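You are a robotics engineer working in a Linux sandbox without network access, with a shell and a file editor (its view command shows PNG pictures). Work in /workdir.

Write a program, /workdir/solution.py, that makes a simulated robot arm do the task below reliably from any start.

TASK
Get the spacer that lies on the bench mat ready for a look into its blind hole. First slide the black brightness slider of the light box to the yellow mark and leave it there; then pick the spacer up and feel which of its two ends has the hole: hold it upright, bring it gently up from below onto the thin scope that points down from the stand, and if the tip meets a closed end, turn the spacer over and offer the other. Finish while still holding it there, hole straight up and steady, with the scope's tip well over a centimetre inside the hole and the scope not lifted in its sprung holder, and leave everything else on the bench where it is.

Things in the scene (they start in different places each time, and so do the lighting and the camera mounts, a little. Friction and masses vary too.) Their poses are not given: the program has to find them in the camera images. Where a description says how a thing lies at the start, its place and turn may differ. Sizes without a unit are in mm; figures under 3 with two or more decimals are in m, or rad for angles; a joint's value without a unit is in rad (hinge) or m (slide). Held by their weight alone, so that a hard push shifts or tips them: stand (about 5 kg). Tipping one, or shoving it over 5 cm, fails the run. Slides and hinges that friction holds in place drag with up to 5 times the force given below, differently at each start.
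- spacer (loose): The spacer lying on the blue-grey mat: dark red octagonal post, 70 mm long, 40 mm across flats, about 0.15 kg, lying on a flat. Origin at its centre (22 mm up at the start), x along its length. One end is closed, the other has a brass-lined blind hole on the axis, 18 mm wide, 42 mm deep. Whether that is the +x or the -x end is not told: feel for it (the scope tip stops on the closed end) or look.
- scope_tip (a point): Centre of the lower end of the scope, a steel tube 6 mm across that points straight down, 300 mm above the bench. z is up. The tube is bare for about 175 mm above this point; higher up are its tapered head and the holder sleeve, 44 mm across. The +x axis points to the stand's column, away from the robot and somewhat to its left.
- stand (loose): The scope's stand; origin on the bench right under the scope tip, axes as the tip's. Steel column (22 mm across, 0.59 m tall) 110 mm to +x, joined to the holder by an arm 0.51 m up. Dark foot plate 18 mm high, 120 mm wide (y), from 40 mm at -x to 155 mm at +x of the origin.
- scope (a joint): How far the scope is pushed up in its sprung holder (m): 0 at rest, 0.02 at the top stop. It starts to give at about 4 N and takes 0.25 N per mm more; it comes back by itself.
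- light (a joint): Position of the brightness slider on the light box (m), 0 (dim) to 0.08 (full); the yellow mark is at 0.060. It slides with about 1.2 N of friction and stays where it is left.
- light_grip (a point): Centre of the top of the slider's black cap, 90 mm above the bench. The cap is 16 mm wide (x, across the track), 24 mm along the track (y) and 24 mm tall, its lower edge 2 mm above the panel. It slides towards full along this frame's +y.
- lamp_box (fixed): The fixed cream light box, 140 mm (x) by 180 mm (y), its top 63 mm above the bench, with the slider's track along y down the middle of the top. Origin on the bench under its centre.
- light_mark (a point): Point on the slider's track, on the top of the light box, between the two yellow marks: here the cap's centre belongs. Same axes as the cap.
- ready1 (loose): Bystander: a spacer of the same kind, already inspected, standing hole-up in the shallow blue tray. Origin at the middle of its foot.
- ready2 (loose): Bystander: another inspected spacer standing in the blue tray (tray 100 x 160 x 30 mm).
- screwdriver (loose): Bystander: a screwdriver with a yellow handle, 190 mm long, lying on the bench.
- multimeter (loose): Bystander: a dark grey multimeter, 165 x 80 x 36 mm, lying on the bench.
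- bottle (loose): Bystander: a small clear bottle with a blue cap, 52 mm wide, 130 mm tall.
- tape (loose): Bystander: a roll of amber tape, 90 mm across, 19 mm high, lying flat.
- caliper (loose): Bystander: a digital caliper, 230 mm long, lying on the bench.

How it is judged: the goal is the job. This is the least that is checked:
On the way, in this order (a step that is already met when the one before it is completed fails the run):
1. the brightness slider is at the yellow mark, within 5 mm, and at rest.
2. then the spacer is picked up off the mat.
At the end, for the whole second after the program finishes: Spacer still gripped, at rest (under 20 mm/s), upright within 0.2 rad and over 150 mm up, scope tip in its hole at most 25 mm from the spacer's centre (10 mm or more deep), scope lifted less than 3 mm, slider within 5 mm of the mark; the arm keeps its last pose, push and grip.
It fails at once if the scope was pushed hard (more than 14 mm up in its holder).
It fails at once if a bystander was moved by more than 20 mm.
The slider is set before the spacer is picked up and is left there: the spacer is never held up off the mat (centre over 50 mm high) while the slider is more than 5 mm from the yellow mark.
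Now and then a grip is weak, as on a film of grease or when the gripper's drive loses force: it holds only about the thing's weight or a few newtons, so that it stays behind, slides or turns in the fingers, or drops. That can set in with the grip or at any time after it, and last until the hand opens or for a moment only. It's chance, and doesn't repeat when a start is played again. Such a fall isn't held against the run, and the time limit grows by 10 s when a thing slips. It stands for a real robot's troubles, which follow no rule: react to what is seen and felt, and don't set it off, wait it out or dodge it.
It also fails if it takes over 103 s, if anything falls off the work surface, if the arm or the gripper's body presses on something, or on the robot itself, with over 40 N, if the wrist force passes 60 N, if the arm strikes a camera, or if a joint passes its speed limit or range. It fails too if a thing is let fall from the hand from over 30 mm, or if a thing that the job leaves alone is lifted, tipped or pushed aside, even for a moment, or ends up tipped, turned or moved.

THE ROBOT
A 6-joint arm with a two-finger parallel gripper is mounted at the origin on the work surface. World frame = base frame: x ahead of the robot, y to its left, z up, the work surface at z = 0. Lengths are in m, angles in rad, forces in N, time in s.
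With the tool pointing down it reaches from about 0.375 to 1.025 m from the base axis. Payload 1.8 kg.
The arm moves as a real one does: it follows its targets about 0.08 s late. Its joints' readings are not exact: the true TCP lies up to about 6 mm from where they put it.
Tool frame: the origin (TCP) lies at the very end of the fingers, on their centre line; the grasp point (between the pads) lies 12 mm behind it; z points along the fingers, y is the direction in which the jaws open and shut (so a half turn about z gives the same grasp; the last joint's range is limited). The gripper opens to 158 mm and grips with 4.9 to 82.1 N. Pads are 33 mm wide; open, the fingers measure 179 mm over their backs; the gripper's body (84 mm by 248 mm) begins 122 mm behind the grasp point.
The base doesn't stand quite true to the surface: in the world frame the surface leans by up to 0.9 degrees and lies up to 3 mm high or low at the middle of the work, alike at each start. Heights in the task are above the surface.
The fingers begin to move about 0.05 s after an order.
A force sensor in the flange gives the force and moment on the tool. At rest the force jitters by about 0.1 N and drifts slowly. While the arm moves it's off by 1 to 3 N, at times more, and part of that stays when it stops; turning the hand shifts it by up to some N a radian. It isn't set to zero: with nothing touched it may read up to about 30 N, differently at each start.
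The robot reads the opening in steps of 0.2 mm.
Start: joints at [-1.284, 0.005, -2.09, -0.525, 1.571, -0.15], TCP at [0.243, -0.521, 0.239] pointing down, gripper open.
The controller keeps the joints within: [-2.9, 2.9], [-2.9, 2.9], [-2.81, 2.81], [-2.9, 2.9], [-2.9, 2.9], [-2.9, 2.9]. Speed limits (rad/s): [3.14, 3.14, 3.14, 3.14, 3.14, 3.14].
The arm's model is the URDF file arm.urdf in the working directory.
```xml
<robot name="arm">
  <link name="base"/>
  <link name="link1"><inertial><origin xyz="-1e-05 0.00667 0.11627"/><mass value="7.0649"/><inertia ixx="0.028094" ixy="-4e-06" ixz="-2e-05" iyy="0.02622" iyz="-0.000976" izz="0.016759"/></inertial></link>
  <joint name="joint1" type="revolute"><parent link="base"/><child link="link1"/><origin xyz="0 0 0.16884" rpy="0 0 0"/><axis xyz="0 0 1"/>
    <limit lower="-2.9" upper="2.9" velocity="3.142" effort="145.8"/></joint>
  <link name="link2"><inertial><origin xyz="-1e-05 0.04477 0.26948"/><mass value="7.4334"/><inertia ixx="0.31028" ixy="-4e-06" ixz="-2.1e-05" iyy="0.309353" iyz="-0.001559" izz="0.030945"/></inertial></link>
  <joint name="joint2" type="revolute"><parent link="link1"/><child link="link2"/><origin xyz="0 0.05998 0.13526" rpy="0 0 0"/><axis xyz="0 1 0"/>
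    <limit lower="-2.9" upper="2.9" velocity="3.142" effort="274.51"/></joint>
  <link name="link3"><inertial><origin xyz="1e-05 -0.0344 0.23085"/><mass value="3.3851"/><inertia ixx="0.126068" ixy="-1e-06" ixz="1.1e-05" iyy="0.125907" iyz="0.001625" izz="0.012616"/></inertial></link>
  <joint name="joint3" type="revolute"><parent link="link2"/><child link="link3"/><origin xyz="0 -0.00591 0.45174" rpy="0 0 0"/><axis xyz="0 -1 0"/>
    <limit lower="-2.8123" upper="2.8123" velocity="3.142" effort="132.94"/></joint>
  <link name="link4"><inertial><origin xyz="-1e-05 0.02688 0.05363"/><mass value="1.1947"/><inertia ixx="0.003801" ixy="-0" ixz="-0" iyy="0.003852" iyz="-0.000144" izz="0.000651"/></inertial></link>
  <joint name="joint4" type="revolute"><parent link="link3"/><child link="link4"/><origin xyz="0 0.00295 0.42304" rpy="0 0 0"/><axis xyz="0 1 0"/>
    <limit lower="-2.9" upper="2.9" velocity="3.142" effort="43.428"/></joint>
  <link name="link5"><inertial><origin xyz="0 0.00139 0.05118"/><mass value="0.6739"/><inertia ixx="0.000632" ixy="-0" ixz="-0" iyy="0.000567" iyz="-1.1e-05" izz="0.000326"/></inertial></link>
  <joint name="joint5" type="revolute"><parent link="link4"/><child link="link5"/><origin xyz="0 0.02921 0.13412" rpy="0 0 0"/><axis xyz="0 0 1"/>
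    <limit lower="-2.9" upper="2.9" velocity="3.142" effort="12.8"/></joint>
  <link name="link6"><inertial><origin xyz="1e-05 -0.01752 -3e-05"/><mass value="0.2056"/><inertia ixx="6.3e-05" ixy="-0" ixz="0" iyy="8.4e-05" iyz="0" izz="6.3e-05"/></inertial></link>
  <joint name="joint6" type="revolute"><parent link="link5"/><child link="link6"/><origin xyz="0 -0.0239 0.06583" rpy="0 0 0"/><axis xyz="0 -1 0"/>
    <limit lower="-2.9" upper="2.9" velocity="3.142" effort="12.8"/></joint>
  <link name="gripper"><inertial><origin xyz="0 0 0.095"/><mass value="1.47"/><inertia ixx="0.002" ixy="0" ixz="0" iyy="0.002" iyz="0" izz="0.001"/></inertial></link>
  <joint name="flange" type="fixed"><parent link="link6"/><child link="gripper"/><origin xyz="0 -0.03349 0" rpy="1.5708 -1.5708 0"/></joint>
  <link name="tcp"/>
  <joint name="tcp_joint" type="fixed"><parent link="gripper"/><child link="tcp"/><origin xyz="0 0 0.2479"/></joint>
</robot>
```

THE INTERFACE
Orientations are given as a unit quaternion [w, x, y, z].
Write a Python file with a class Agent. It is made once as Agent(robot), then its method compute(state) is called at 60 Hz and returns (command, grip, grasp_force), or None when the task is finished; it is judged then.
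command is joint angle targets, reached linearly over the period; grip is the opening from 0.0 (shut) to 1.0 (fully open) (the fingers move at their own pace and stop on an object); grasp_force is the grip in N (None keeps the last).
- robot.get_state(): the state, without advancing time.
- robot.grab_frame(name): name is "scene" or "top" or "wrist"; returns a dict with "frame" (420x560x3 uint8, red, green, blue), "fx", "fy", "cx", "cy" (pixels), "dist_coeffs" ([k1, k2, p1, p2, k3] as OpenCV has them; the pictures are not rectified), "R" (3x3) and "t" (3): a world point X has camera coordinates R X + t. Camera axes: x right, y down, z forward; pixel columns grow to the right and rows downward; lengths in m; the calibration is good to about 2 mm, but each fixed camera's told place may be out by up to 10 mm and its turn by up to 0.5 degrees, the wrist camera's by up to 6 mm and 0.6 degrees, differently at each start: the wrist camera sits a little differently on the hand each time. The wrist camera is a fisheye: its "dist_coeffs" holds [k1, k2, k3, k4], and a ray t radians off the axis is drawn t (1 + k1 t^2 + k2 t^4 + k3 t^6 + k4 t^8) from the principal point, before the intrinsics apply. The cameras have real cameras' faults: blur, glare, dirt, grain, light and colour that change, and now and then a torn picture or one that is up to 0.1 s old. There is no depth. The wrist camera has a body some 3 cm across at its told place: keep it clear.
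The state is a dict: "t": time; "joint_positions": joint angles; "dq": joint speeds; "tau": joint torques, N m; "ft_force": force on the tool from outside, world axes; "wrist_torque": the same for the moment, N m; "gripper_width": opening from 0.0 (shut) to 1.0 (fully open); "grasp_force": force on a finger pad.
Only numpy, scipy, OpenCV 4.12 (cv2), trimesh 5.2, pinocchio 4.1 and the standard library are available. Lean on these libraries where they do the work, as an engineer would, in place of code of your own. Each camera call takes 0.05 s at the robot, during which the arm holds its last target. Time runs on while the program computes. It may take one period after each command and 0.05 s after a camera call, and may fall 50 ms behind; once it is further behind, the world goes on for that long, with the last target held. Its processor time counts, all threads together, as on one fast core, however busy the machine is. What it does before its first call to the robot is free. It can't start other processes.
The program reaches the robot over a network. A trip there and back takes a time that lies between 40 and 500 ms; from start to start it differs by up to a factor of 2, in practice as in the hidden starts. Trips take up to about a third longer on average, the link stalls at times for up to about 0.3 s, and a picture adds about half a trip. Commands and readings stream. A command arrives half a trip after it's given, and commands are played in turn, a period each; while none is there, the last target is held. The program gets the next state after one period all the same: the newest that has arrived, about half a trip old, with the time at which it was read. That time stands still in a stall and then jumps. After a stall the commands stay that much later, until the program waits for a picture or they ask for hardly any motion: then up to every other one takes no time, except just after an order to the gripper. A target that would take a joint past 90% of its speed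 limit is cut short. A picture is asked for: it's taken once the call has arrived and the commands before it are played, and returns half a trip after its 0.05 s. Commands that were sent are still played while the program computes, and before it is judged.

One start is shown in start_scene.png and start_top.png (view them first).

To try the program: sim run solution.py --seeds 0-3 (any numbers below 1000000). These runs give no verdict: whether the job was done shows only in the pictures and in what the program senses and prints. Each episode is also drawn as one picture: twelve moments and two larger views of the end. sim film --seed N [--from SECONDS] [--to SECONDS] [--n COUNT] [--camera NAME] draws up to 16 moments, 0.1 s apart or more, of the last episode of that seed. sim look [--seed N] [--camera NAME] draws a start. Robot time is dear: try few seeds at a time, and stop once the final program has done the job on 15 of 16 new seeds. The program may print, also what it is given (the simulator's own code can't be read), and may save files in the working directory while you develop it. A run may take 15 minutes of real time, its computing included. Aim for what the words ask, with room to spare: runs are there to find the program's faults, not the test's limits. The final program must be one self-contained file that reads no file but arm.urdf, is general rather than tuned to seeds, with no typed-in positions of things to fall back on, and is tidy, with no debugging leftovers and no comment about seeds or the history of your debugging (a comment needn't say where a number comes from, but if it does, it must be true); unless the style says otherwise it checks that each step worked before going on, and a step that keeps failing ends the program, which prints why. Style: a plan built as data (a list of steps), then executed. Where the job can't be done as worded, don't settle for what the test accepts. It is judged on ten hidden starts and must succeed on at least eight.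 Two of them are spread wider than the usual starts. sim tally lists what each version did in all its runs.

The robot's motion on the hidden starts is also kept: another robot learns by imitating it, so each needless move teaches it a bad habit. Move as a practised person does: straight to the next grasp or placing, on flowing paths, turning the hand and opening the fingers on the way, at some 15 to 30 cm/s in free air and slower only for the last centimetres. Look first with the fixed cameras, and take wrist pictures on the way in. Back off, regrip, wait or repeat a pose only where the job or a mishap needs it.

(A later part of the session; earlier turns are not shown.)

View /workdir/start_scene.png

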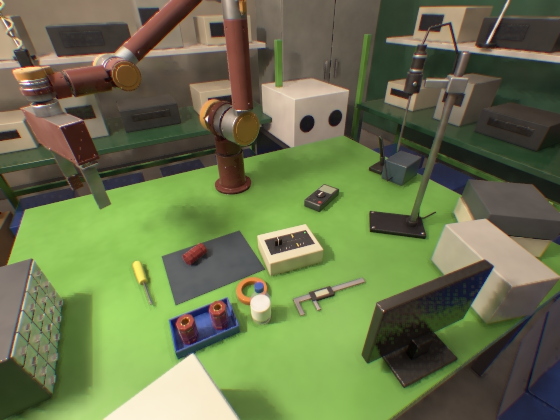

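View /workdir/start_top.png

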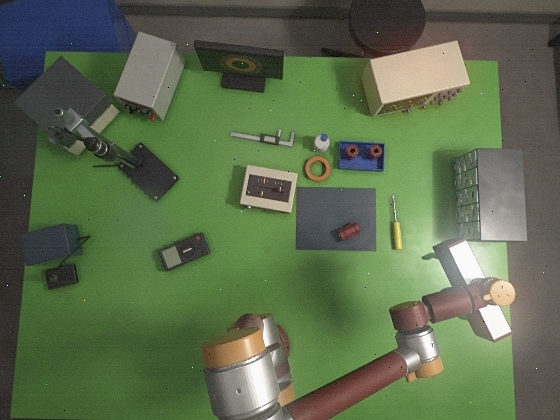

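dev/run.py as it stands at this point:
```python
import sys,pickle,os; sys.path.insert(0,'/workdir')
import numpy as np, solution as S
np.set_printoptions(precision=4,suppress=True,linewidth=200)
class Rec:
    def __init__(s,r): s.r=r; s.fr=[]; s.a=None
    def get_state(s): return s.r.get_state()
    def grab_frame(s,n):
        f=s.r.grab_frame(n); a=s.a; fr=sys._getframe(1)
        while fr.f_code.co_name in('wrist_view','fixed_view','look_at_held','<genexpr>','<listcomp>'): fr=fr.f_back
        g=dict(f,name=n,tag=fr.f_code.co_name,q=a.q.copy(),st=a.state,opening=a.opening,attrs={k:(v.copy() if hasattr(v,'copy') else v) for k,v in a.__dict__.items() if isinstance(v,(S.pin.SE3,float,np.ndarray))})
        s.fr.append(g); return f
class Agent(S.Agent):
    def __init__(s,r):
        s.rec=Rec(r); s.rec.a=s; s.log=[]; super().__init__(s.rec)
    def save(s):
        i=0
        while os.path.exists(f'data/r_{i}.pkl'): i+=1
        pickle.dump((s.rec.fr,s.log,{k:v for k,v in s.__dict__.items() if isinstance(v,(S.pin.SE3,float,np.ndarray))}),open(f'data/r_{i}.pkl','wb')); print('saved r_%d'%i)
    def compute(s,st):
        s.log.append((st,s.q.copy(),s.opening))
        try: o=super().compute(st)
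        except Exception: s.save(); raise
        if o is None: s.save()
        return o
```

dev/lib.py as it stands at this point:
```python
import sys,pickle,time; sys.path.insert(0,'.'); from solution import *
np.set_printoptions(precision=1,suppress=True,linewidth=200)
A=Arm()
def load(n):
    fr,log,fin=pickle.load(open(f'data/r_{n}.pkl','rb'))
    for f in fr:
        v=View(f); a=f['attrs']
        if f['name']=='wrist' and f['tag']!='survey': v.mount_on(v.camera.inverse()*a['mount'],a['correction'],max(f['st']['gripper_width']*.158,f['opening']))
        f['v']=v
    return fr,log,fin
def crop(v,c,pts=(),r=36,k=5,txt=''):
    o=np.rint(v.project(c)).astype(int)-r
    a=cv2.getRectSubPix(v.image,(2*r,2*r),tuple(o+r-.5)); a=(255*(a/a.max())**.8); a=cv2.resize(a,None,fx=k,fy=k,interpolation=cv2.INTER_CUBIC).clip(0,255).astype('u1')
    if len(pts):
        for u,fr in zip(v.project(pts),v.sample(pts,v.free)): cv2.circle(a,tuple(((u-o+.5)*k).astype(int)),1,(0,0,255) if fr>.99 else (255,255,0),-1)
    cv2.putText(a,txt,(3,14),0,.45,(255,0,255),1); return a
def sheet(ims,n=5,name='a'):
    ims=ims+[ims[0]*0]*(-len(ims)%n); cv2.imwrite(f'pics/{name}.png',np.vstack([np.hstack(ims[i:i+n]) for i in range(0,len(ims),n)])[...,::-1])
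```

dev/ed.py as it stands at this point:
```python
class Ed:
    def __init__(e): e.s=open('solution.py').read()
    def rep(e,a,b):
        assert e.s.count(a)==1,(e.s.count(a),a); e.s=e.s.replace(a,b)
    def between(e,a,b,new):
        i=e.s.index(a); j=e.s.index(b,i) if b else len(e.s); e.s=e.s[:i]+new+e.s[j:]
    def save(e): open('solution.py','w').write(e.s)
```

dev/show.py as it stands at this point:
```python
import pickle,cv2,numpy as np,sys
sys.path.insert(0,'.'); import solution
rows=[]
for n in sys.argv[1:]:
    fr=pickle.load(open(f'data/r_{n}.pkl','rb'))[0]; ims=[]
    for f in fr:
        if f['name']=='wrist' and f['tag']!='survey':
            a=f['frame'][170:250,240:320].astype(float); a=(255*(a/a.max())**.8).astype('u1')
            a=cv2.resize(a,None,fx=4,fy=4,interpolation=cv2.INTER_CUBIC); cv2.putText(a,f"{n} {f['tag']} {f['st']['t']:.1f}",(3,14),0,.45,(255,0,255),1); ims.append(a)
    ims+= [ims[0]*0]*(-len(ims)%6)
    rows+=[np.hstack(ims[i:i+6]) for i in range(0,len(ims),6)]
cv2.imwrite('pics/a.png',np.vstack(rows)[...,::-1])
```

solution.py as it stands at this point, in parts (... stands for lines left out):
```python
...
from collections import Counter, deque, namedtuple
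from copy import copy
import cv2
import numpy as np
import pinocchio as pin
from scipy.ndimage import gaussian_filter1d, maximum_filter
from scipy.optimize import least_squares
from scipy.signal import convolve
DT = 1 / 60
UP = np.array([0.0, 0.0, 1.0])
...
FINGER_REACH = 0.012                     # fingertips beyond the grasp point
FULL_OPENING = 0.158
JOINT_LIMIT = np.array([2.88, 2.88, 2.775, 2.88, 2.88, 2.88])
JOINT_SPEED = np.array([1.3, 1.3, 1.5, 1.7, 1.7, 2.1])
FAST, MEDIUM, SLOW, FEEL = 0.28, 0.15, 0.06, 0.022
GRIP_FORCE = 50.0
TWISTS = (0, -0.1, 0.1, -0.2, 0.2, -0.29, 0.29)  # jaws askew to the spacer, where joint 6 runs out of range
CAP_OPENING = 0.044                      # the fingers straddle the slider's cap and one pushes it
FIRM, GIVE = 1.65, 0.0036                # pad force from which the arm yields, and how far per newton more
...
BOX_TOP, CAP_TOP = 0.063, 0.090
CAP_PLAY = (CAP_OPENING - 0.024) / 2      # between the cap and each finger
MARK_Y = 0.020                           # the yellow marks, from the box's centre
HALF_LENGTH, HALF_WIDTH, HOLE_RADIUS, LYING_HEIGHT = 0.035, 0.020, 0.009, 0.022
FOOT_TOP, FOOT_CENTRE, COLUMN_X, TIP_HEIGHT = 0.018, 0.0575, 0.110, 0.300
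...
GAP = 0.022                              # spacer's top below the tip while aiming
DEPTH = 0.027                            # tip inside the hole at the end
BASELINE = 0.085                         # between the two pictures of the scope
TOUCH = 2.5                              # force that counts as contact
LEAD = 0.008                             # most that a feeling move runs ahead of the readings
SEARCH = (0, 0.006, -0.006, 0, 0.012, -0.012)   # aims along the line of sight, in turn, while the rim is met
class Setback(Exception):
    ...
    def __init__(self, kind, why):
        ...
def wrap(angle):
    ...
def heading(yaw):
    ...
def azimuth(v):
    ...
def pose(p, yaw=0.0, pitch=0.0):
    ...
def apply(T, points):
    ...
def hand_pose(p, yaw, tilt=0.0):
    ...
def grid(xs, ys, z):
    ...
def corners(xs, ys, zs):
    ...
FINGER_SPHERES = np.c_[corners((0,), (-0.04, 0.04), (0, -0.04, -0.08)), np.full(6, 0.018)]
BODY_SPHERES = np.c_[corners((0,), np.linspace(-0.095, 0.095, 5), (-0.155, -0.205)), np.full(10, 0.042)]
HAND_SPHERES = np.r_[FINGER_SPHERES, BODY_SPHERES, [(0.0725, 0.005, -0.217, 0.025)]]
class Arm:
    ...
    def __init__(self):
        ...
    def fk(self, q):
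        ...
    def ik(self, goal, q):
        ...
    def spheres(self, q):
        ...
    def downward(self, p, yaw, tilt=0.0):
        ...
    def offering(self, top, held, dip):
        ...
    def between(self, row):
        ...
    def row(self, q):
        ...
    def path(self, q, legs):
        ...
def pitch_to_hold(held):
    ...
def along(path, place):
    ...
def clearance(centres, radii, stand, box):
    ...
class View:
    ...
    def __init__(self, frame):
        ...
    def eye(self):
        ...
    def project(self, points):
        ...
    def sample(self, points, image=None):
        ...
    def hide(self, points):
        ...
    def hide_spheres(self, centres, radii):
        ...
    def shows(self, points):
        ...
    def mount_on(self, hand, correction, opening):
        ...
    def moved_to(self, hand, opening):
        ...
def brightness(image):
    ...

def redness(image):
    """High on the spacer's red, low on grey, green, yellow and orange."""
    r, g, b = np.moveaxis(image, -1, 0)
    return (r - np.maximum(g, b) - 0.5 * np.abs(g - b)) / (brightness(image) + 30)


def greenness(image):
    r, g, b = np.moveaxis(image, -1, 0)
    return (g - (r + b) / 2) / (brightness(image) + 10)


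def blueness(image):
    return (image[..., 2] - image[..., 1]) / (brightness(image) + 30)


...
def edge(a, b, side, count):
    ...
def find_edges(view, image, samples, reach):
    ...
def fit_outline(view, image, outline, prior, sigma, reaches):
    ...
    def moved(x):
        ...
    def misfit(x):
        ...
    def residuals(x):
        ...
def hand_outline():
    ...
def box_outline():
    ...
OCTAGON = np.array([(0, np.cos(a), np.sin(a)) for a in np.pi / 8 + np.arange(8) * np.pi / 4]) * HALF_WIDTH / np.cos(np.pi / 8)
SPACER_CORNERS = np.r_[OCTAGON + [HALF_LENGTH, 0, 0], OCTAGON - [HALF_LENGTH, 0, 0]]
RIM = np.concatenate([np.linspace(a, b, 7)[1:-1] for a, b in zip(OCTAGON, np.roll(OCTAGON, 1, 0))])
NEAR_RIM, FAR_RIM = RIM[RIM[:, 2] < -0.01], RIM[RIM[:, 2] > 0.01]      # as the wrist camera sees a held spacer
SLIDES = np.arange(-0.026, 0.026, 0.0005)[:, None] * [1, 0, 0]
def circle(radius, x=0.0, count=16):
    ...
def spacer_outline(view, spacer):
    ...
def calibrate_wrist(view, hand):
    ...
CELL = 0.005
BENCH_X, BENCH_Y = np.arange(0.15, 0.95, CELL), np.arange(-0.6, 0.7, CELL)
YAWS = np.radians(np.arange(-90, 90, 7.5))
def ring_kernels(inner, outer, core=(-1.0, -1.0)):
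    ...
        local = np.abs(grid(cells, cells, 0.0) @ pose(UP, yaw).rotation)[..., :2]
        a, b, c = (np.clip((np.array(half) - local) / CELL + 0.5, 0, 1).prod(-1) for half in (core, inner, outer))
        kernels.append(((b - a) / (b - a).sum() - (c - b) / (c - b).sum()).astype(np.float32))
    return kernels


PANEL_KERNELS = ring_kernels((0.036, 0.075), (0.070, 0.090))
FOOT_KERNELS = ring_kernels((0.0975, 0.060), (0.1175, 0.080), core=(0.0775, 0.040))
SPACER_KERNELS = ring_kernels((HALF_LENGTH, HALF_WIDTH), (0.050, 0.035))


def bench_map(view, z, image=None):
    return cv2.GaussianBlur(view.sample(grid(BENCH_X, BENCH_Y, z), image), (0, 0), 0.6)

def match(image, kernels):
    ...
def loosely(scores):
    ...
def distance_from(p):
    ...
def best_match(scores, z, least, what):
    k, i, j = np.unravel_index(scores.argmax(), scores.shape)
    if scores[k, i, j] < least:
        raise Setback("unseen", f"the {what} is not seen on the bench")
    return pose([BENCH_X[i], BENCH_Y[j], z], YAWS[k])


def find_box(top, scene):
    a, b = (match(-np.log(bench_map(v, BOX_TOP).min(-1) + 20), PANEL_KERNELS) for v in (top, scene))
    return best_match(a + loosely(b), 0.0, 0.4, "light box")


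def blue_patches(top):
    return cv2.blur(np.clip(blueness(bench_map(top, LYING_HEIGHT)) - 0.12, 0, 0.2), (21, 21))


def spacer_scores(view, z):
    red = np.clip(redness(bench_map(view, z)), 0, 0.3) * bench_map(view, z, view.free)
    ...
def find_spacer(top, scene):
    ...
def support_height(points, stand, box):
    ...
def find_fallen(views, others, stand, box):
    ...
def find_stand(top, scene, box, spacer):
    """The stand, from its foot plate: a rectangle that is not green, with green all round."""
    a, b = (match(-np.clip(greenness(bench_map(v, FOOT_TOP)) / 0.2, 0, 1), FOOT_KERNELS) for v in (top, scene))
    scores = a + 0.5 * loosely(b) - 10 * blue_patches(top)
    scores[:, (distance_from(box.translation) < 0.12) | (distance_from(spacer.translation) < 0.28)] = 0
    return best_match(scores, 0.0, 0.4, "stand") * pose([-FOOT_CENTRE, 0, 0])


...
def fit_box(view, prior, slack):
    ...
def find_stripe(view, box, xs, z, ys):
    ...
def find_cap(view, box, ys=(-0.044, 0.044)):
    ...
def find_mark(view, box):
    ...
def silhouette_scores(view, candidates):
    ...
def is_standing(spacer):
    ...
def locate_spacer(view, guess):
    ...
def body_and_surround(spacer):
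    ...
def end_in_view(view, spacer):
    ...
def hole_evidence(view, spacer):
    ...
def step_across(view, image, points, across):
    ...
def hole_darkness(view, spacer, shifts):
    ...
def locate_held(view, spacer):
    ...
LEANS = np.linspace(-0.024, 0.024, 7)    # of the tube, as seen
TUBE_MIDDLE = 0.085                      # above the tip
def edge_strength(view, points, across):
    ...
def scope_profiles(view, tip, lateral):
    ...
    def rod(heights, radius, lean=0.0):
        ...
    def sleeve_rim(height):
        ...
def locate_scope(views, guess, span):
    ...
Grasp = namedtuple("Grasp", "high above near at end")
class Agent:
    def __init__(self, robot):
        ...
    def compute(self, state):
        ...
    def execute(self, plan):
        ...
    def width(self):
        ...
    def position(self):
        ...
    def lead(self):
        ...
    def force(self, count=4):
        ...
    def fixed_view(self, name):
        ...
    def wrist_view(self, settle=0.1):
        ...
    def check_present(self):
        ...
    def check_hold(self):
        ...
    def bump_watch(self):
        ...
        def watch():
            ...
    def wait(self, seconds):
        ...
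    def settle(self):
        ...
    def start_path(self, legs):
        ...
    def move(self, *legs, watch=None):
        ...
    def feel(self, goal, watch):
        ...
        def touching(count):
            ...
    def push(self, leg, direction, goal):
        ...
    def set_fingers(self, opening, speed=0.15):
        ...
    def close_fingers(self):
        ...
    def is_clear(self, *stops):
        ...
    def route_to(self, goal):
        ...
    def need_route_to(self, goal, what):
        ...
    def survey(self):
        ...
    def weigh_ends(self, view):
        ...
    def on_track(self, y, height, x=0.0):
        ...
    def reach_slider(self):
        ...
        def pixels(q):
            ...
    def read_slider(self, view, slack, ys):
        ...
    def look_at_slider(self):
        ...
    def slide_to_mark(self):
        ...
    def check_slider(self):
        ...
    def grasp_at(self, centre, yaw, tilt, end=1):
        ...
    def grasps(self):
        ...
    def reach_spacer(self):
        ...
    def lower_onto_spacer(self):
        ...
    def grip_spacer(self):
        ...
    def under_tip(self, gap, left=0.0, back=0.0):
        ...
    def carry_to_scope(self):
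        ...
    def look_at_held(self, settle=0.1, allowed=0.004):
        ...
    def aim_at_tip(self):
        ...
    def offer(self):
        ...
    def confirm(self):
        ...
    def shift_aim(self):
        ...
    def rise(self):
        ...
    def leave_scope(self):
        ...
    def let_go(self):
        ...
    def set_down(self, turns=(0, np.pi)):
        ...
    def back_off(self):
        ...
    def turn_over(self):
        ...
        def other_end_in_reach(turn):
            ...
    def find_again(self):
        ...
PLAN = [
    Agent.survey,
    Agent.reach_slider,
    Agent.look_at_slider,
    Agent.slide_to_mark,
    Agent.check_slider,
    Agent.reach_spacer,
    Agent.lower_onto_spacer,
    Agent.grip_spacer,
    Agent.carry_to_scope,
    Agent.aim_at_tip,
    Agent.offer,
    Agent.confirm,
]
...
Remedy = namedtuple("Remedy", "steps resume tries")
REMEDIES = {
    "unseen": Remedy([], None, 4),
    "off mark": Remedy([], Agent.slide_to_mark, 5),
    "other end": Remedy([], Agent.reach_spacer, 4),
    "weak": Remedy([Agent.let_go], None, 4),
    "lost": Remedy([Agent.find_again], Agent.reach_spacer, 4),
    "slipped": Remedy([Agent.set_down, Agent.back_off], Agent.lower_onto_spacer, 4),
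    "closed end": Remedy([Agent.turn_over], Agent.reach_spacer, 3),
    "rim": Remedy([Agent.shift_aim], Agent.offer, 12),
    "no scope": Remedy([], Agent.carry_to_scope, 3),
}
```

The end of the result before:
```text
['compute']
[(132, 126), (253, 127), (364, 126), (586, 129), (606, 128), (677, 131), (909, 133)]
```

```bash
cd /workdir && sim run solution.py --seeds 40-43 2>&1 | tail -40
```

```text
seed 40: ran (20.96 s, 0.44 s of it while the program computed)
  peaks (forces smoothed over 0.04 s; joint_speed as a share of its limit): {'wrist_N': 4.26, 'joint_speed': 0.68}
  printed:
    The slider is 0.7 mm from the mark.
    Done: the spacer is on the scope, hole up.
seed 41: ran (21.67 s, 0.44 s of it while the program computed)
  peaks (forces smoothed over 0.04 s; joint_speed as a share of its limit): {'wrist_N': 6.84, 'joint_speed': 0.64}
  printed:
    The slider is 0.1 mm from the mark.
    Done: the spacer is on the scope, hole up.
seed 42: ran (20.47 s, 0.46 s of it while the program computed)
  peaks (forces smoothed over 0.04 s; joint_speed as a share of its limit): {'wrist_N': 6.1, 'joint_speed': 0.56}
  printed:
    The slider is 1.2 mm from the mark.
    Done: the spacer is on the scope, hole up.
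seed 43: ran (20.96 s, 0.43 s of it while the program computed)
  peaks (forces smoothed over 0.04 s; joint_speed as a share of its limit): {'wrist_N': 4.61, 'joint_speed': 0.5}
  printed:
    The slider is 0.3 mm from the mark.
    Done: the spacer is on the scope, hole up.
seed 40 drawn, picture: /workdir/pics/film_51_40.png
seed 41 drawn, picture: /workdir/pics/film_51_41.png
seed 42 drawn, picture: /workdir/pics/film_51_42.png
seed 43 drawn, picture: /workdir/pics/film_51_43.png
4 run
```

View /workdir/pics/film_51_40.png

```bash
cd /workdir && sim run solution.py --seeds 44-47 2>&1 | tail -40
```

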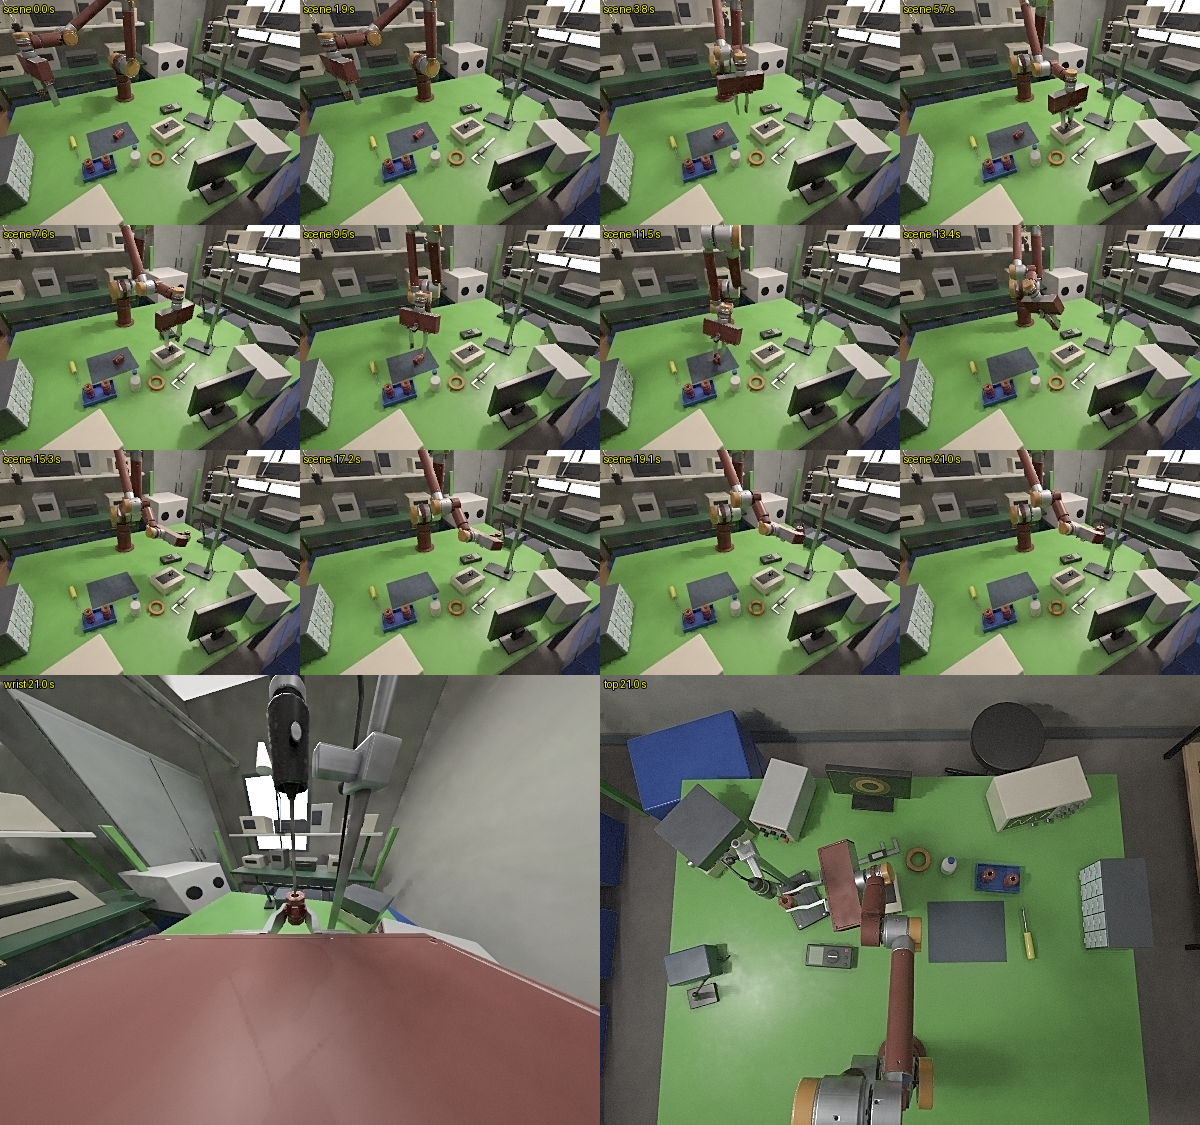

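```text
seed 44: ran (22.07 s, 0.47 s of it while the program computed)
  peaks (forces smoothed over 0.04 s; joint_speed as a share of its limit): {'wrist_N': 6.8, 'joint_speed': 0.69}
  printed:
    The slider is 0.6 mm from the mark.
    Done: the spacer is on the scope, hole up.
seed 45: ran (7.48 s, 0.44 s of it while the program computed)
  peaks (forces smoothed over 0.04 s; joint_speed as a share of its limit): {'wrist_N': 3.13, 'joint_speed': 0.26}
  printed:
    4.6 s, look_at_slider: the light box is not recognised in the wrist picture
    5.0 s, look_at_slider: the light box is not recognised in the wrist picture
    5.4 s, look_at_slider: the slider's cap is not seen
    5.8 s, look_at_slider: the light box is not recognised in the wrist picture
    Giving up in look_at_slider: the light box is not recognised in the wrist picture
seed 46: ran (19.58 s, 0.47 s of it while the program computed)
  peaks (forces smoothed over 0.04 s; joint_speed as a share of its limit): {'wrist_N': 6.08, 'joint_speed': 0.67}
  printed:
    The slider is 0.9 mm from the mark.
    Done: the spacer is on the scope, hole up.
seed 47: ran (22.35 s, 0.46 s of it while the program computed)
  peaks (forces smoothed over 0.04 s; joint_speed as a share of its limit): {'wrist_N': 6.59, 'joint_speed': 0.4}
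  printed:
    The slider is 2.2 mm from the mark.
    Done: the spacer is on the scope, hole up.
seed 44 drawn, picture: /workdir/pics/film_55_44.png
seed 45 drawn, picture: /workdir/pics/film_55_45.png
seed 46 drawn, picture: /workdir/pics/film_55_46.png
seed 47 drawn, picture: /workdir/pics/film_55_47.png
4 run
```

View /workdir/pics/film_55_45.png

```bash
cd /workdir && sim run dev/run.py --seeds 45 2>&1 | tail
```

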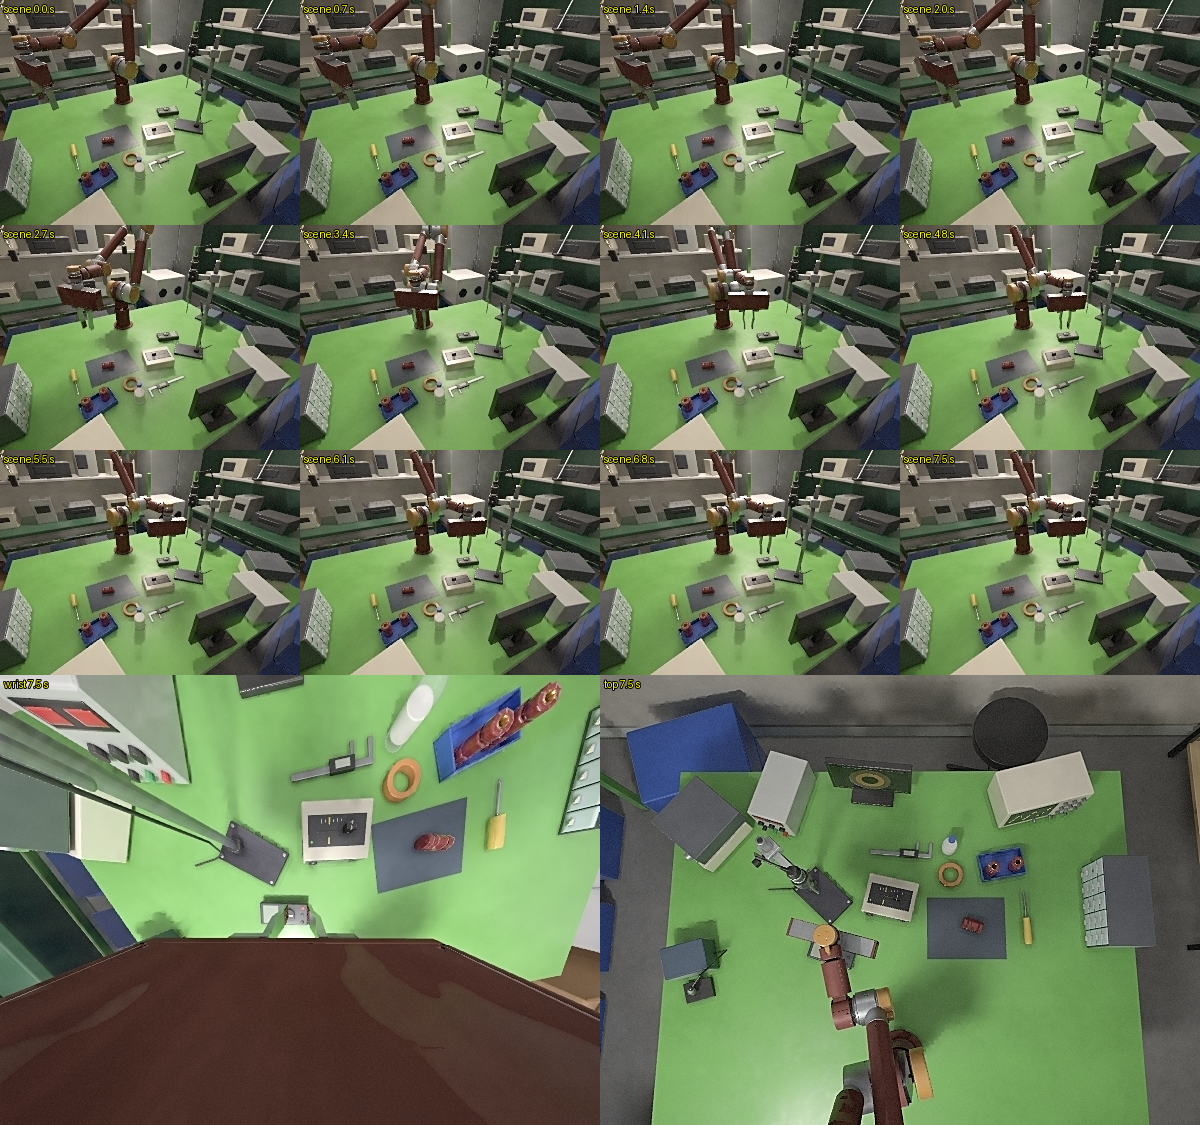

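```text
  peaks (forces smoothed over 0.04 s; joint_speed as a share of its limit): {'wrist_N': 3.15, 'joint_speed': 0.26}
  printed:
    4.6 s, look_at_slider: the slider's cap is not seen
    5.0 s, look_at_slider: the slider's cap is not seen
    5.4 s, look_at_slider: the light box is not recognised in the wrist picture
    5.8 s, look_at_slider: the light box is not recognised in the wrist picture
    Giving up in look_at_slider: the light box is not recognised in the wrist picture
    saved r_33
seed 45 drawn, picture: /workdir/pics/film_56_45.png
1 run
```

```bash
cd /workdir && ls data; cat > dev/t21.py <<'E'
from lib import *
import glob
def surveys():
    for n in range(200):
        try: fr=pickle.load(open(f'data/r_{n}.pkl','rb'))[0]
        except Exception: continue
        yield f'r{n}',View(fr[0]),View(fr[1])
if __name__=='__main__':
    ims=[]
    for n,top,scene in surveys():
        a,b=(match(-np.log(bench_map(v, BOX_TOP).min(-1) + 20), PANEL_KERNELS) for v in (top, scene))
        s=a+loosely(b); p=best_match(s,0,0,'').translation
        s2=s*(distance_from(p)>.1); p2=best_match(s2,0,0,'').translation
        print(n,p*1000,'%.2f'%s.max(),p2*1000,'%.2f'%s2.max())
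        if n in('r33','r32','r28'): ims+=[bench_map(v,BOX_TOP).astype('u1').repeat(2,0).repeat(2,1) for v in(top,scene)]
    sheet(ims,2)
E
python dev/t21.py; cat dev/grab.py
```

View /workdir/pics/a.png

```text
G.pkl
ex_0.pkl
ex_1.pkl
r_0.pkl
r_1.pkl
r_10.pkl
r_11.pkl
r_12.pkl
r_13.pkl
r_14.pkl
r_15.pkl
r_16.pkl
r_17.pkl
r_18.pkl
r_19.pkl
r_2.pkl
r_20.pkl
r_21.pkl
r_22.pkl
r_23.pkl
r_24.pkl
r_25.pkl
r_26.pkl
r_27.pkl
r_28.pkl
r_29.pkl
r_3.pkl
r_30.pkl
r_31.pkl
r_32.pkl
r_33.pkl
r_4.pkl
r_5.pkl
r_6.pkl
r_7.pkl
r_8.pkl
r_9.pkl
start_0.pkl
start_1.pkl
start_10.pkl
start_11.pkl
start_2.pkl
start_3.pkl
start_4.pkl
start_5.pkl
start_6.pkl
start_7.pkl
start_8.pkl
start_9.pkl
r0 [440.  55.   0.] 0.76 [370. 635.   0.] 0.62
r1 [535.  95.   0.] 0.87 [770. 695.   0.] 0.59
r2 [610.  30.   0.] 1.27 [935.  45.   0.] 0.69
r3 [460.  50.   0.] 1.42 [935. 315.   0.] 0.80
r4 [560. -30.   0.] 1.26 [930.  30.   0.] 1.02
r5 [630. -10.   0.] 1.27 [730. -40.   0.] 0.76
r6 [570.  40.   0.] 1.23 [ 150. -600.    0.] 0.77
r7 [550.  65.   0.] 1.01 [945.  45.   0.] 0.88
r8 [610. -20.   0.] 0.85 [785. 695.   0.] 0.59
r9 [435.  85.   0.] 0.95 [920.  25.   0.] 0.51
r10 [435.  55.   0.] 1.28 [330.  30.   0.] 0.69
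r11 [555. 100.   0.] 1.26 [660. 120.   0.] 0.75
r12 [555. 100.   0.] 1.26 [660. 120.   0.] 0.75
r13 [435.  55.   0.] 1.28 [330.  30.   0.] 0.69
r14 [570.  40.   0.] 1.23 [ 150. -600.    0.] 0.77
r15 [510.  75.   0.] 1.11 [ 560. -600.    0.] 0.66
r16 [460.  80.   0.] 1.19 [935. 320.   0.] 0.83
r17 [640. 110.   0.] 1.37 [535. 120.   0.] 0.65
r18 [490.  55.   0.] 1.23 [765. 695.   0.] 0.69
r19 [495.  60.   0.] 1.29 [690. 580.   0.] 0.70
r20 [440. -10.   0.] 1.38 [550.   5.   0.] 0.62
r21 [440.  75.   0.] 1.36 [335.  85.   0.] 0.73
r22 [630.  60.   0.] 0.98 [790. 440.   0.] 0.63
r23 [455.  95.   0.] 1.24 [935. 320.   0.] 0.78
r24 [445.  90.   0.] 1.14 [335.  75.   0.] 0.58
r25 [610.  35.   0.] 0.98 [710.  65.   0.] 0.74
r26 [500. 125.   0.] 1.00 [395. 120.   0.] 0.73
r27 [495.  25.   0.] 1.25 [790. 695.   0.] 0.60
r28 [605.  50.   0.] 1.15 [ 935. -290.    0.] 0.68
r29 [470.  30.   0.] 1.38 [ 850. -580.    0.] 0.88
r30 [445.  70.   0.] 1.30 [340.  55.   0.] 0.59
r31 [630.  50.   0.] 1.12 [ 845. -595.    0.] 0.56
r32 [605.  40.   0.] 1.16 [935. 170.   0.] 0.97
r33 [420. 195.   0.] 0.95 [660.   5.   0.] 0.83
import numpy as np, pickle, time, os
class Agent:
    def __init__(s, robot):
        s.r=robot; s.n=0; s.log=[]
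        st=robot.get_state(); s.fr=[]
        for k in range(2):
          for n in ("top","scene","wrist"):
            f=robot.grab_frame(n); f['name']=n; f['state']=robot.get_state(); s.fr.append(f)
            if k==0: print(n,{a:(np.round(b,4).tolist() if a not in('name',) else b) for a,b in f.items() if a not in('frame','state')}, 'C',-f['R'].T@f['t'], f['state']['t'])
        print(st)
        i=0
        while os.path.exists(f'/workdir/data/start_{i}.pkl'): i+=1
        print('file',i, os.getcwd(), os.environ.keys())
        pickle.dump(s.fr,open(f'/workdir/data/start_{i}.pkl','wb'))
    def compute(s,st):
        s.n+=1; s.log.append(round(st['t'],3))
        if s.n>20: print(s.log); return None
        return st['joint_positions'],1.0,None
```

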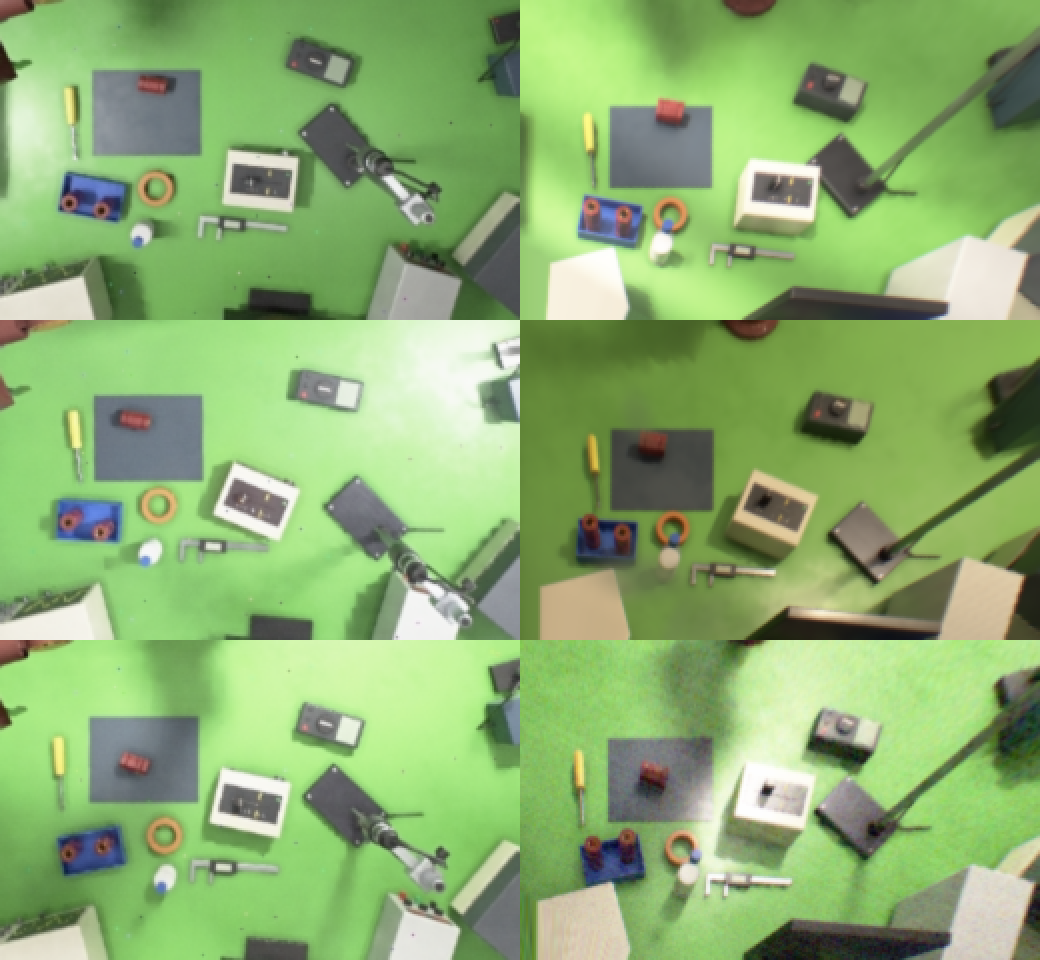

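```bash
cd /workdir && cat > dev/t22.py <<'E'
from t21 import *
RIMK=ring_kernels((0.070,0.090),(0.090,0.110),core=(0.040,0.078))
def cues(v):
    m=bench_map(v,BOX_TOP); 
    light=np.log(m[...,[0,2]].mean(-1)+20)
    return match(-light,PANEL_KERNELS),match(light,RIMK),match(-np.clip(greenness(m)/.2,0,1),RIMK)
def two(s,r=.1):
    p=best_match(s,0,-9,'').translation; s2=np.where(distance_from(p)>r,s,-9); p2=best_match(s2,0,-9,'').translation
    return f'{p[:2]*1000} {s.max():.2f} {p2[:2]*1000} {s2.max():.2f}'
if __name__=='__main__':
  for n,top,scene in surveys():
    A_,B_=cues(top),cues(scene)
    f=lambda c: sum(np.sqrt(np.clip(x,0,None)) for x in c)
    g=lambda c: np.cbrt(np.prod([np.clip(x,0,None) for x in c],0))
    print(n,'|',two(sum(A_)+loosely(sum(B_))),'|',two(g(A_)+loosely(g(B_))))
E
python dev/t22.py; python -c "
import cv2; print(cv2.imread('start_top.png').shape)"; sim look --help
```

```text
r0 | [445.  50.] 2.64 [ 830. -450.] 1.07 | [445.  50.] 0.86 [435. 150.] 0.27
r1 | [535.  95.] 2.96 [580.   5.] 1.16 | [535.  95.] 0.97 [575.   0.] 0.37
r2 | [605.  30.] 3.46 [840. 690.] 1.27 | [605.  30.] 1.15 [615. 130.] 0.33
r3 | [460.  50.] 3.75 [870. 685.] 1.19 | [460.  50.] 1.24 [935. 330.] 0.36
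r4 | [560. -30.] 3.48 [935. 315.] 1.34 | [560. -30.] 1.16 [935. 295.] 0.38
r5 | [630. -10.] 3.69 [730. -35.] 1.35 | [630. -10.] 1.22 [730. -35.] 0.40
r6 | [570.  40.] 3.55 [675.  45.] 1.18 | [570.  40.] 1.18 [675.  45.] 0.37
r7 | [550.  65.] 3.22 [850. 680.] 1.18 | [550.  65.] 1.03 [455.  25.] 0.30
r8 | [610. -20.] 3.23 [705.  25.] 1.17 | [610. -20.] 1.02 [705.  20.] 0.38
r9 | [435.  85.] 3.12 [ 660. -395.] 0.96 | [435.  85.] 0.98 [425. -15.] 0.30
r10 | [430.  55.] 3.57 [330.  30.] 1.34 | [430.  55.] 1.18 [330.  30.] 0.39
r11 | [555. 100.] 3.70 [660. 115.] 1.32 | [555. 100.] 1.22 [660. 115.] 0.40
r12 | [555. 100.] 3.70 [660. 115.] 1.32 | [555. 100.] 1.22 [660. 115.] 0.40
r13 | [430.  55.] 3.57 [330.  30.] 1.34 | [430.  55.] 1.18 [330.  30.] 0.39
r14 | [570.  40.] 3.55 [675.  45.] 1.18 | [570.  40.] 1.18 [675.  45.] 0.37
r15 | [510.  75.] 3.21 [755. 675.] 1.07 | [510.  75.] 1.06 [520. -25.] 0.34
r16 | [460.  80.] 3.60 [565.  50.] 1.22 | [460.  80.] 1.19 [560.  50.] 0.38
r17 | [640. 110.] 3.47 [535. 120.] 1.29 | [640. 110.] 1.13 [535. 115.] 0.38
r18 | [485.  55.] 3.50 [385.  30.] 1.17 | [485.  55.] 1.15 [520. -40.] 0.35
r19 | [495.  55.] 3.47 [395.  30.] 1.23 | [495.  55.] 1.14 [400.  20.] 0.38
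r20 | [440. -10.] 3.60 [545.  15.] 1.24 | [440. -10.] 1.19 [425.  90.] 0.40
r21 | [440.  75.] 3.29 [335.  85.] 1.44 | [440.  75.] 1.03 [335.  85.] 0.41
r22 | [630.  60.] 3.19 [935. 470.] 1.14 | [630.  60.] 1.05 [620. -40.] 0.33
r23 | [455.  95.] 3.36 [855. 685.] 1.27 | [455.  95.] 1.11 [355. 125.] 0.36
r24 | [440.  90.] 3.24 [340.  75.] 1.23 | [440.  90.] 1.06 [340.  75.] 0.38
r25 | [605.  35.] 3.47 [710.  55.] 1.53 | [605.  35.] 1.14 [710.  55.] 0.48
r26 | [500. 120.] 3.33 [395. 115.] 1.33 | [500. 125.] 1.09 [510.  25.] 0.39
r27 | [495.  25.] 3.54 [600.   0.] 1.05 | [495.  25.] 1.17 [480. -75.] 0.34
r28 | [605.  50.] 3.25 [ 945. -450.] 1.23 | [605.  50.] 1.08 [710.  35.] 0.37
r29 | [470.  30.] 3.53 [365.  20.] 1.28 | [470.  30.] 1.15 [370.  20.] 0.39
r30 | [445.  65.] 3.63 [340.  55.] 1.15 | [445.  70.] 1.20 [460. -30.] 0.38
r31 | [630.  50.] 3.18 [570. 130.] 1.27 | [630.  50.] 1.04 [575. 135.] 0.37
r32 | [605.  40.] 3.52 [935. 195.] 1.61 | [605.  40.] 1.16 [700.   0.] 0.42
r33 | [555.  25.] 2.93 [655.   5.] 1.33 | [555.  25.] 0.90 [655.  10.] 0.37
(420, 560, 3)
usage: sim look [-h] [--seed SEED] [--camera CAMERA]

options:
  -h, --help       show this help message and exit
  --seed SEED
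  --camera CAMERA
```

```bash
cd /workdir && python - <<'E'
import sys; sys.path.insert(0,'dev')
from ed import Ed
e=Ed()
e.rep("FOOT_KERNELS = ring","BOX_KERNELS = ring_kernels((0.070, 0.090), (0.090, 0.110), core=(0.040, 0.078))\nFOOT_KERNELS = ring")
e.between("def find_box(","def blue_patches",'''def box_scores(view):
    """The light box's top is a cream frame: brighter than the panel in it and the bench round it, and not green."""
    colours = bench_map(view, BOX_TOP)
    light = np.log(colours[..., ::2].mean(-1) + 20)
    return match(-light, PANEL_KERNELS) + match(light - greenness(colours), BOX_KERNELS)


def find_box(top, scene):
    return best_match(box_scores(top) + loosely(box_scores(scene)), 0.0, 1.6, "light box")


''')
e.rep('''def greenness(image):
    r, g, b = np.moveaxis(image, -1, 0)
    return (g - (r + b) / 2) / (brightness(image) + 10)''','''def greenness(image):
    """1 on the bench's green, 0 on grey."""
    r, g, b = np.moveaxis(image, -1, 0)
    return np.clip(5 * (g - (r + b) / 2) / (brightness(image) + 10), 0, 1)''')
e.rep("match(-np.clip(greenness(bench_map(v, FOOT_TOP)) / 0.2, 0, 1), FOOT_KERNELS)","match(-greenness(bench_map(v, FOOT_TOP)), FOOT_KERNELS)")
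e.save()
E
grep -n greenness solution.py
cat > dev/t23.py <<'E'
from t21 import *
import solution as S
bm=S.best_match; out=[]
def spy(s,z,least,what):
    p=bm(s,z,-9,what); s2=np.where(distance_from(p.translation)>.1,s,-9); p2=bm(s2,0,-9,'').translation
    out.append(f'{p.translation[:2]*1000} {np.degrees(azimuth(p.rotation[:,0])):.0f} {s.max():.2f}/{s2.max():.2f} {p2[:2]*1000}'); return p
S.best_match=spy
def one(n,top,scene):
    out.clear(); b=find_box(top,scene); sp,_=find_spacer(top,scene); st=find_stand(top,scene,b,sp); print(n,*out,sep=' | '); return b,sp,st
if __name__=='__main__':
  for a in surveys(): one(*a)
E
python dev/t23.py; time sim look --seed 100 --camera top
```

```text
274:def greenness(image):
451:    return match(-light, PANEL_KERNELS) + match(light - greenness(colours), BOX_KERNELS)
504:    a, b = (match(-greenness(bench_map(v, FOOT_TOP)), FOOT_KERNELS) for v in (top, scene))
r0 | [445.  50.] 0 2.64/1.07 [ 830. -450.] | [ 380. -225.] 53 0.34/0.15 [ 150. -560.] | [670. 210.] 22 0.69/0.41 [ 940. -445.]
r1 | [535.  95.] 22 2.96/1.16 [580.   5.] | [ 505. -205.] 82 0.32/0.15 [ 325. -600.] | [470. 395.] 53 0.73/0.46 [825. 665.]
r2 | [605.  30.] -7 3.46/1.27 [840. 690.] | [ 440. -300.] 53 0.33/0.17 [ 155. -585.] | [500. 210.] 45 0.85/0.46 [940. 455.]
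r3 | [460.  50.] -30 3.75/1.19 [870. 685.] | [ 455. -310.] 68 0.33/0.13 [ 160. -555.] | [490. 370.] 30 0.94/0.50 [945. 475.]
r4 | [560. -30.] -22 3.48/1.34 [935. 315.] | [ 410. -250.] -82 0.32/0.15 [ 150. -600.] | [530. 295.] 30 0.82/0.46 [ 925. -445.]
r5 | [630. -10.] -15 3.69/1.35 [730. -35.] | [ 395. -220.] -45 0.33/0.16 [ 155. -560.] | [595. 375.] 30 0.75/0.46 [840. 670.]
r6 | [570.  40.] 0 3.55/1.18 [675.  45.] | [ 470. -240.] 15 0.35/0.23 [ 150. -600.] | [545. 410.] 45 0.69/0.43 [ 940. -495.]
r7 | [550.  65.] 22 3.22/1.18 [850. 680.] | [ 395. -195.] 75 0.34/0.11 [ 180. -575.] | [670. 260.] 45 0.91/0.54 [945. 490.]
r8 | [610. -20.] 22 3.23/1.17 [705.  25.] | [ 505. -215.] -15 0.37/0.17 [ 150. -600.] | [610. 295.] 30 0.83/0.49 [840. 670.]
r9 | [435.  85.] -7 3.12/0.96 [ 660. -395.] | [ 405. -315.] -53 0.25/0.06 [ 580. -215.] | [650. 230.] 30 0.93/0.42 [830. 670.]
r10 | [430.  55.] 7 3.57/1.34 [330.  30.] | [ 420. -340.] -75 0.33/0.13 [ 150. -560.] | [620. 245.] 30 0.94/0.48 [ 945. -480.]
r11 | [555. 100.] 7 3.70/1.32 [660. 115.] | [ 500. -205.] -68 0.34/0.20 [ 150. -600.] | [545. 370.] 38 0.96/0.42 [305. 285.]
r12 | [555. 100.] 7 3.70/1.32 [660. 115.] | [ 500. -205.] -68 0.34/0.20 [ 150. -600.] | [545. 370.] 38 0.96/0.42 [305. 285.]
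r13 | [430.  55.] 7 3.57/1.34 [330.  30.] | [ 420. -340.] -75 0.33/0.13 [ 150. -560.] | [620. 245.] 30 0.94/0.48 [ 945. -480.]
r14 | [570.  40.] 0 3.55/1.18 [675.  45.] | [ 470. -240.] 15 0.35/0.23 [ 150. -600.] | [545. 410.] 45 0.69/0.43 [ 940. -495.]
r15 | [510.  75.] 7 3.21/1.07 [755. 675.] | [ 415. -205.] 68 0.35/0.16 [ 155. -565.] | [700. 235.] 30 0.81/0.52 [ 940. -480.]
r16 | [460.  80.] -15 3.60/1.22 [565.  50.] | [ 470. -330.] 75 0.34/0.13 [ 155. -565.] | [685. 255.] 30 1.05/0.45 [ 945. -440.]
r17 | [640. 110.] -7 3.47/1.29 [535. 120.] | [ 505. -285.] 60 0.33/0.14 [ 155. -570.] | [535. 425.] 45 0.81/0.47 [ 940. -475.]
r18 | [485.  55.] 15 3.50/1.17 [385.  30.] | [ 500. -245.] 7 0.35/0.14 [ 150. -560.] | [605. 415.] 30 0.83/0.53 [ 940. -475.]
r19 | [495.  55.] 15 3.47/1.23 [395.  30.] | [ 455. -155.] 22 0.34/0.16 [ 155. -570.] | [630. 365.] 45 1.02/0.57 [945. 465.]
r20 | [440. -10.] 7 3.60/1.24 [545.  15.] | [ 470. -345.] -68 0.32/0.11 [ 150. -600.] | [550. 395.] 38 0.77/0.49 [ 940. -500.]
r21 | [440.  75.] -7 3.29/1.44 [335.  85.] | [ 425. -150.] 7 0.35/0.16 [ 150. -585.] | [695. 225.] 30 0.72/0.49 [ 940. -495.]
r22 | [630.  60.] -7 3.19/1.14 [935. 470.] | [ 430. -185.] 53 0.34/0.15 [ 155. -565.] | [535. 245.] 30 0.91/0.51 [945. 480.]
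r23 | [455.  95.] -15 3.36/1.27 [855. 685.] | [ 405. -265.] 68 0.32/0.17 [ 155. -575.] | [530. 380.] 38 0.83/0.40 [820. 670.]
r24 | [440.  90.] 7 3.24/1.23 [340.  75.] | [ 420. -280.] 53 0.35/0.14 [ 155. -560.] | [670. 170.] 38 0.85/0.50 [820. 680.]
r25 | [605.  35.] 15 3.47/1.53 [710.  55.] | [ 430. -200.] -15 0.35/0.21 [ 150. -600.] | [595. 330.] 30 0.80/0.43 [840. 670.]
r26 | [500. 120.] 7 3.33/1.33 [395. 115.] | [ 450. -155.] 82 0.33/0.14 [ 150. -600.] | [680. 320.] 38 1.01/0.42 [295. 230.]
r27 | [495.  25.] -15 3.54/1.05 [600.   0.] | [ 440. -205.] -90 0.34/0.10 [ 155. -540.] | [625. 330.] 38 0.88/0.44 [ 935. -485.]
r28 | [605.  50.] -7 3.25/1.23 [ 945. -450.] | [ 360. -225.] 82 0.35/0.17 [ 155. -575.] | [525. 260.] 45 0.77/0.51 [ 935. -480.]
r29 | [470.  30.] 7 3.53/1.28 [365.  20.] | [ 450. -165.] 15 0.31/0.16 [ 155. -580.] | [470. 270.] 45 0.85/0.51 [ 945. -490.]
r30 | [445.  65.] 7 3.63/1.15 [340.  55.] | [ 430. -210.] -45 0.35/0.18 [ 150. -590.] | [645. 205.] 53 0.84/0.51 [840. 670.]
r31 | [630.  50.] 38 3.18/1.27 [570. 130.] | [ 425. -265.] 45 0.34/0.20 [ 150. -600.] | [490. 195.] 38 0.89/0.51 [ 935. -485.]
r32 | [605.  40.] -22 3.52/1.61 [935. 195.] | [ 400. -270.] 82 0.35/0.13 [ 160. -565.] | [655. 325.] 45 1.00/0.51 [ 935. -440.]
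r33 | [555.  25.] -15 2.93/1.33 [655.   5.] | [ 460. -270.] 75 0.34/0.14 [ 150. -570.] | [565. 275.] 45 0.86/0.47 [940. 485.]
picture: /workdir/pics/look_3.png

real	0m1.634s
user	0m0.023s
sys	0m0.004s
```

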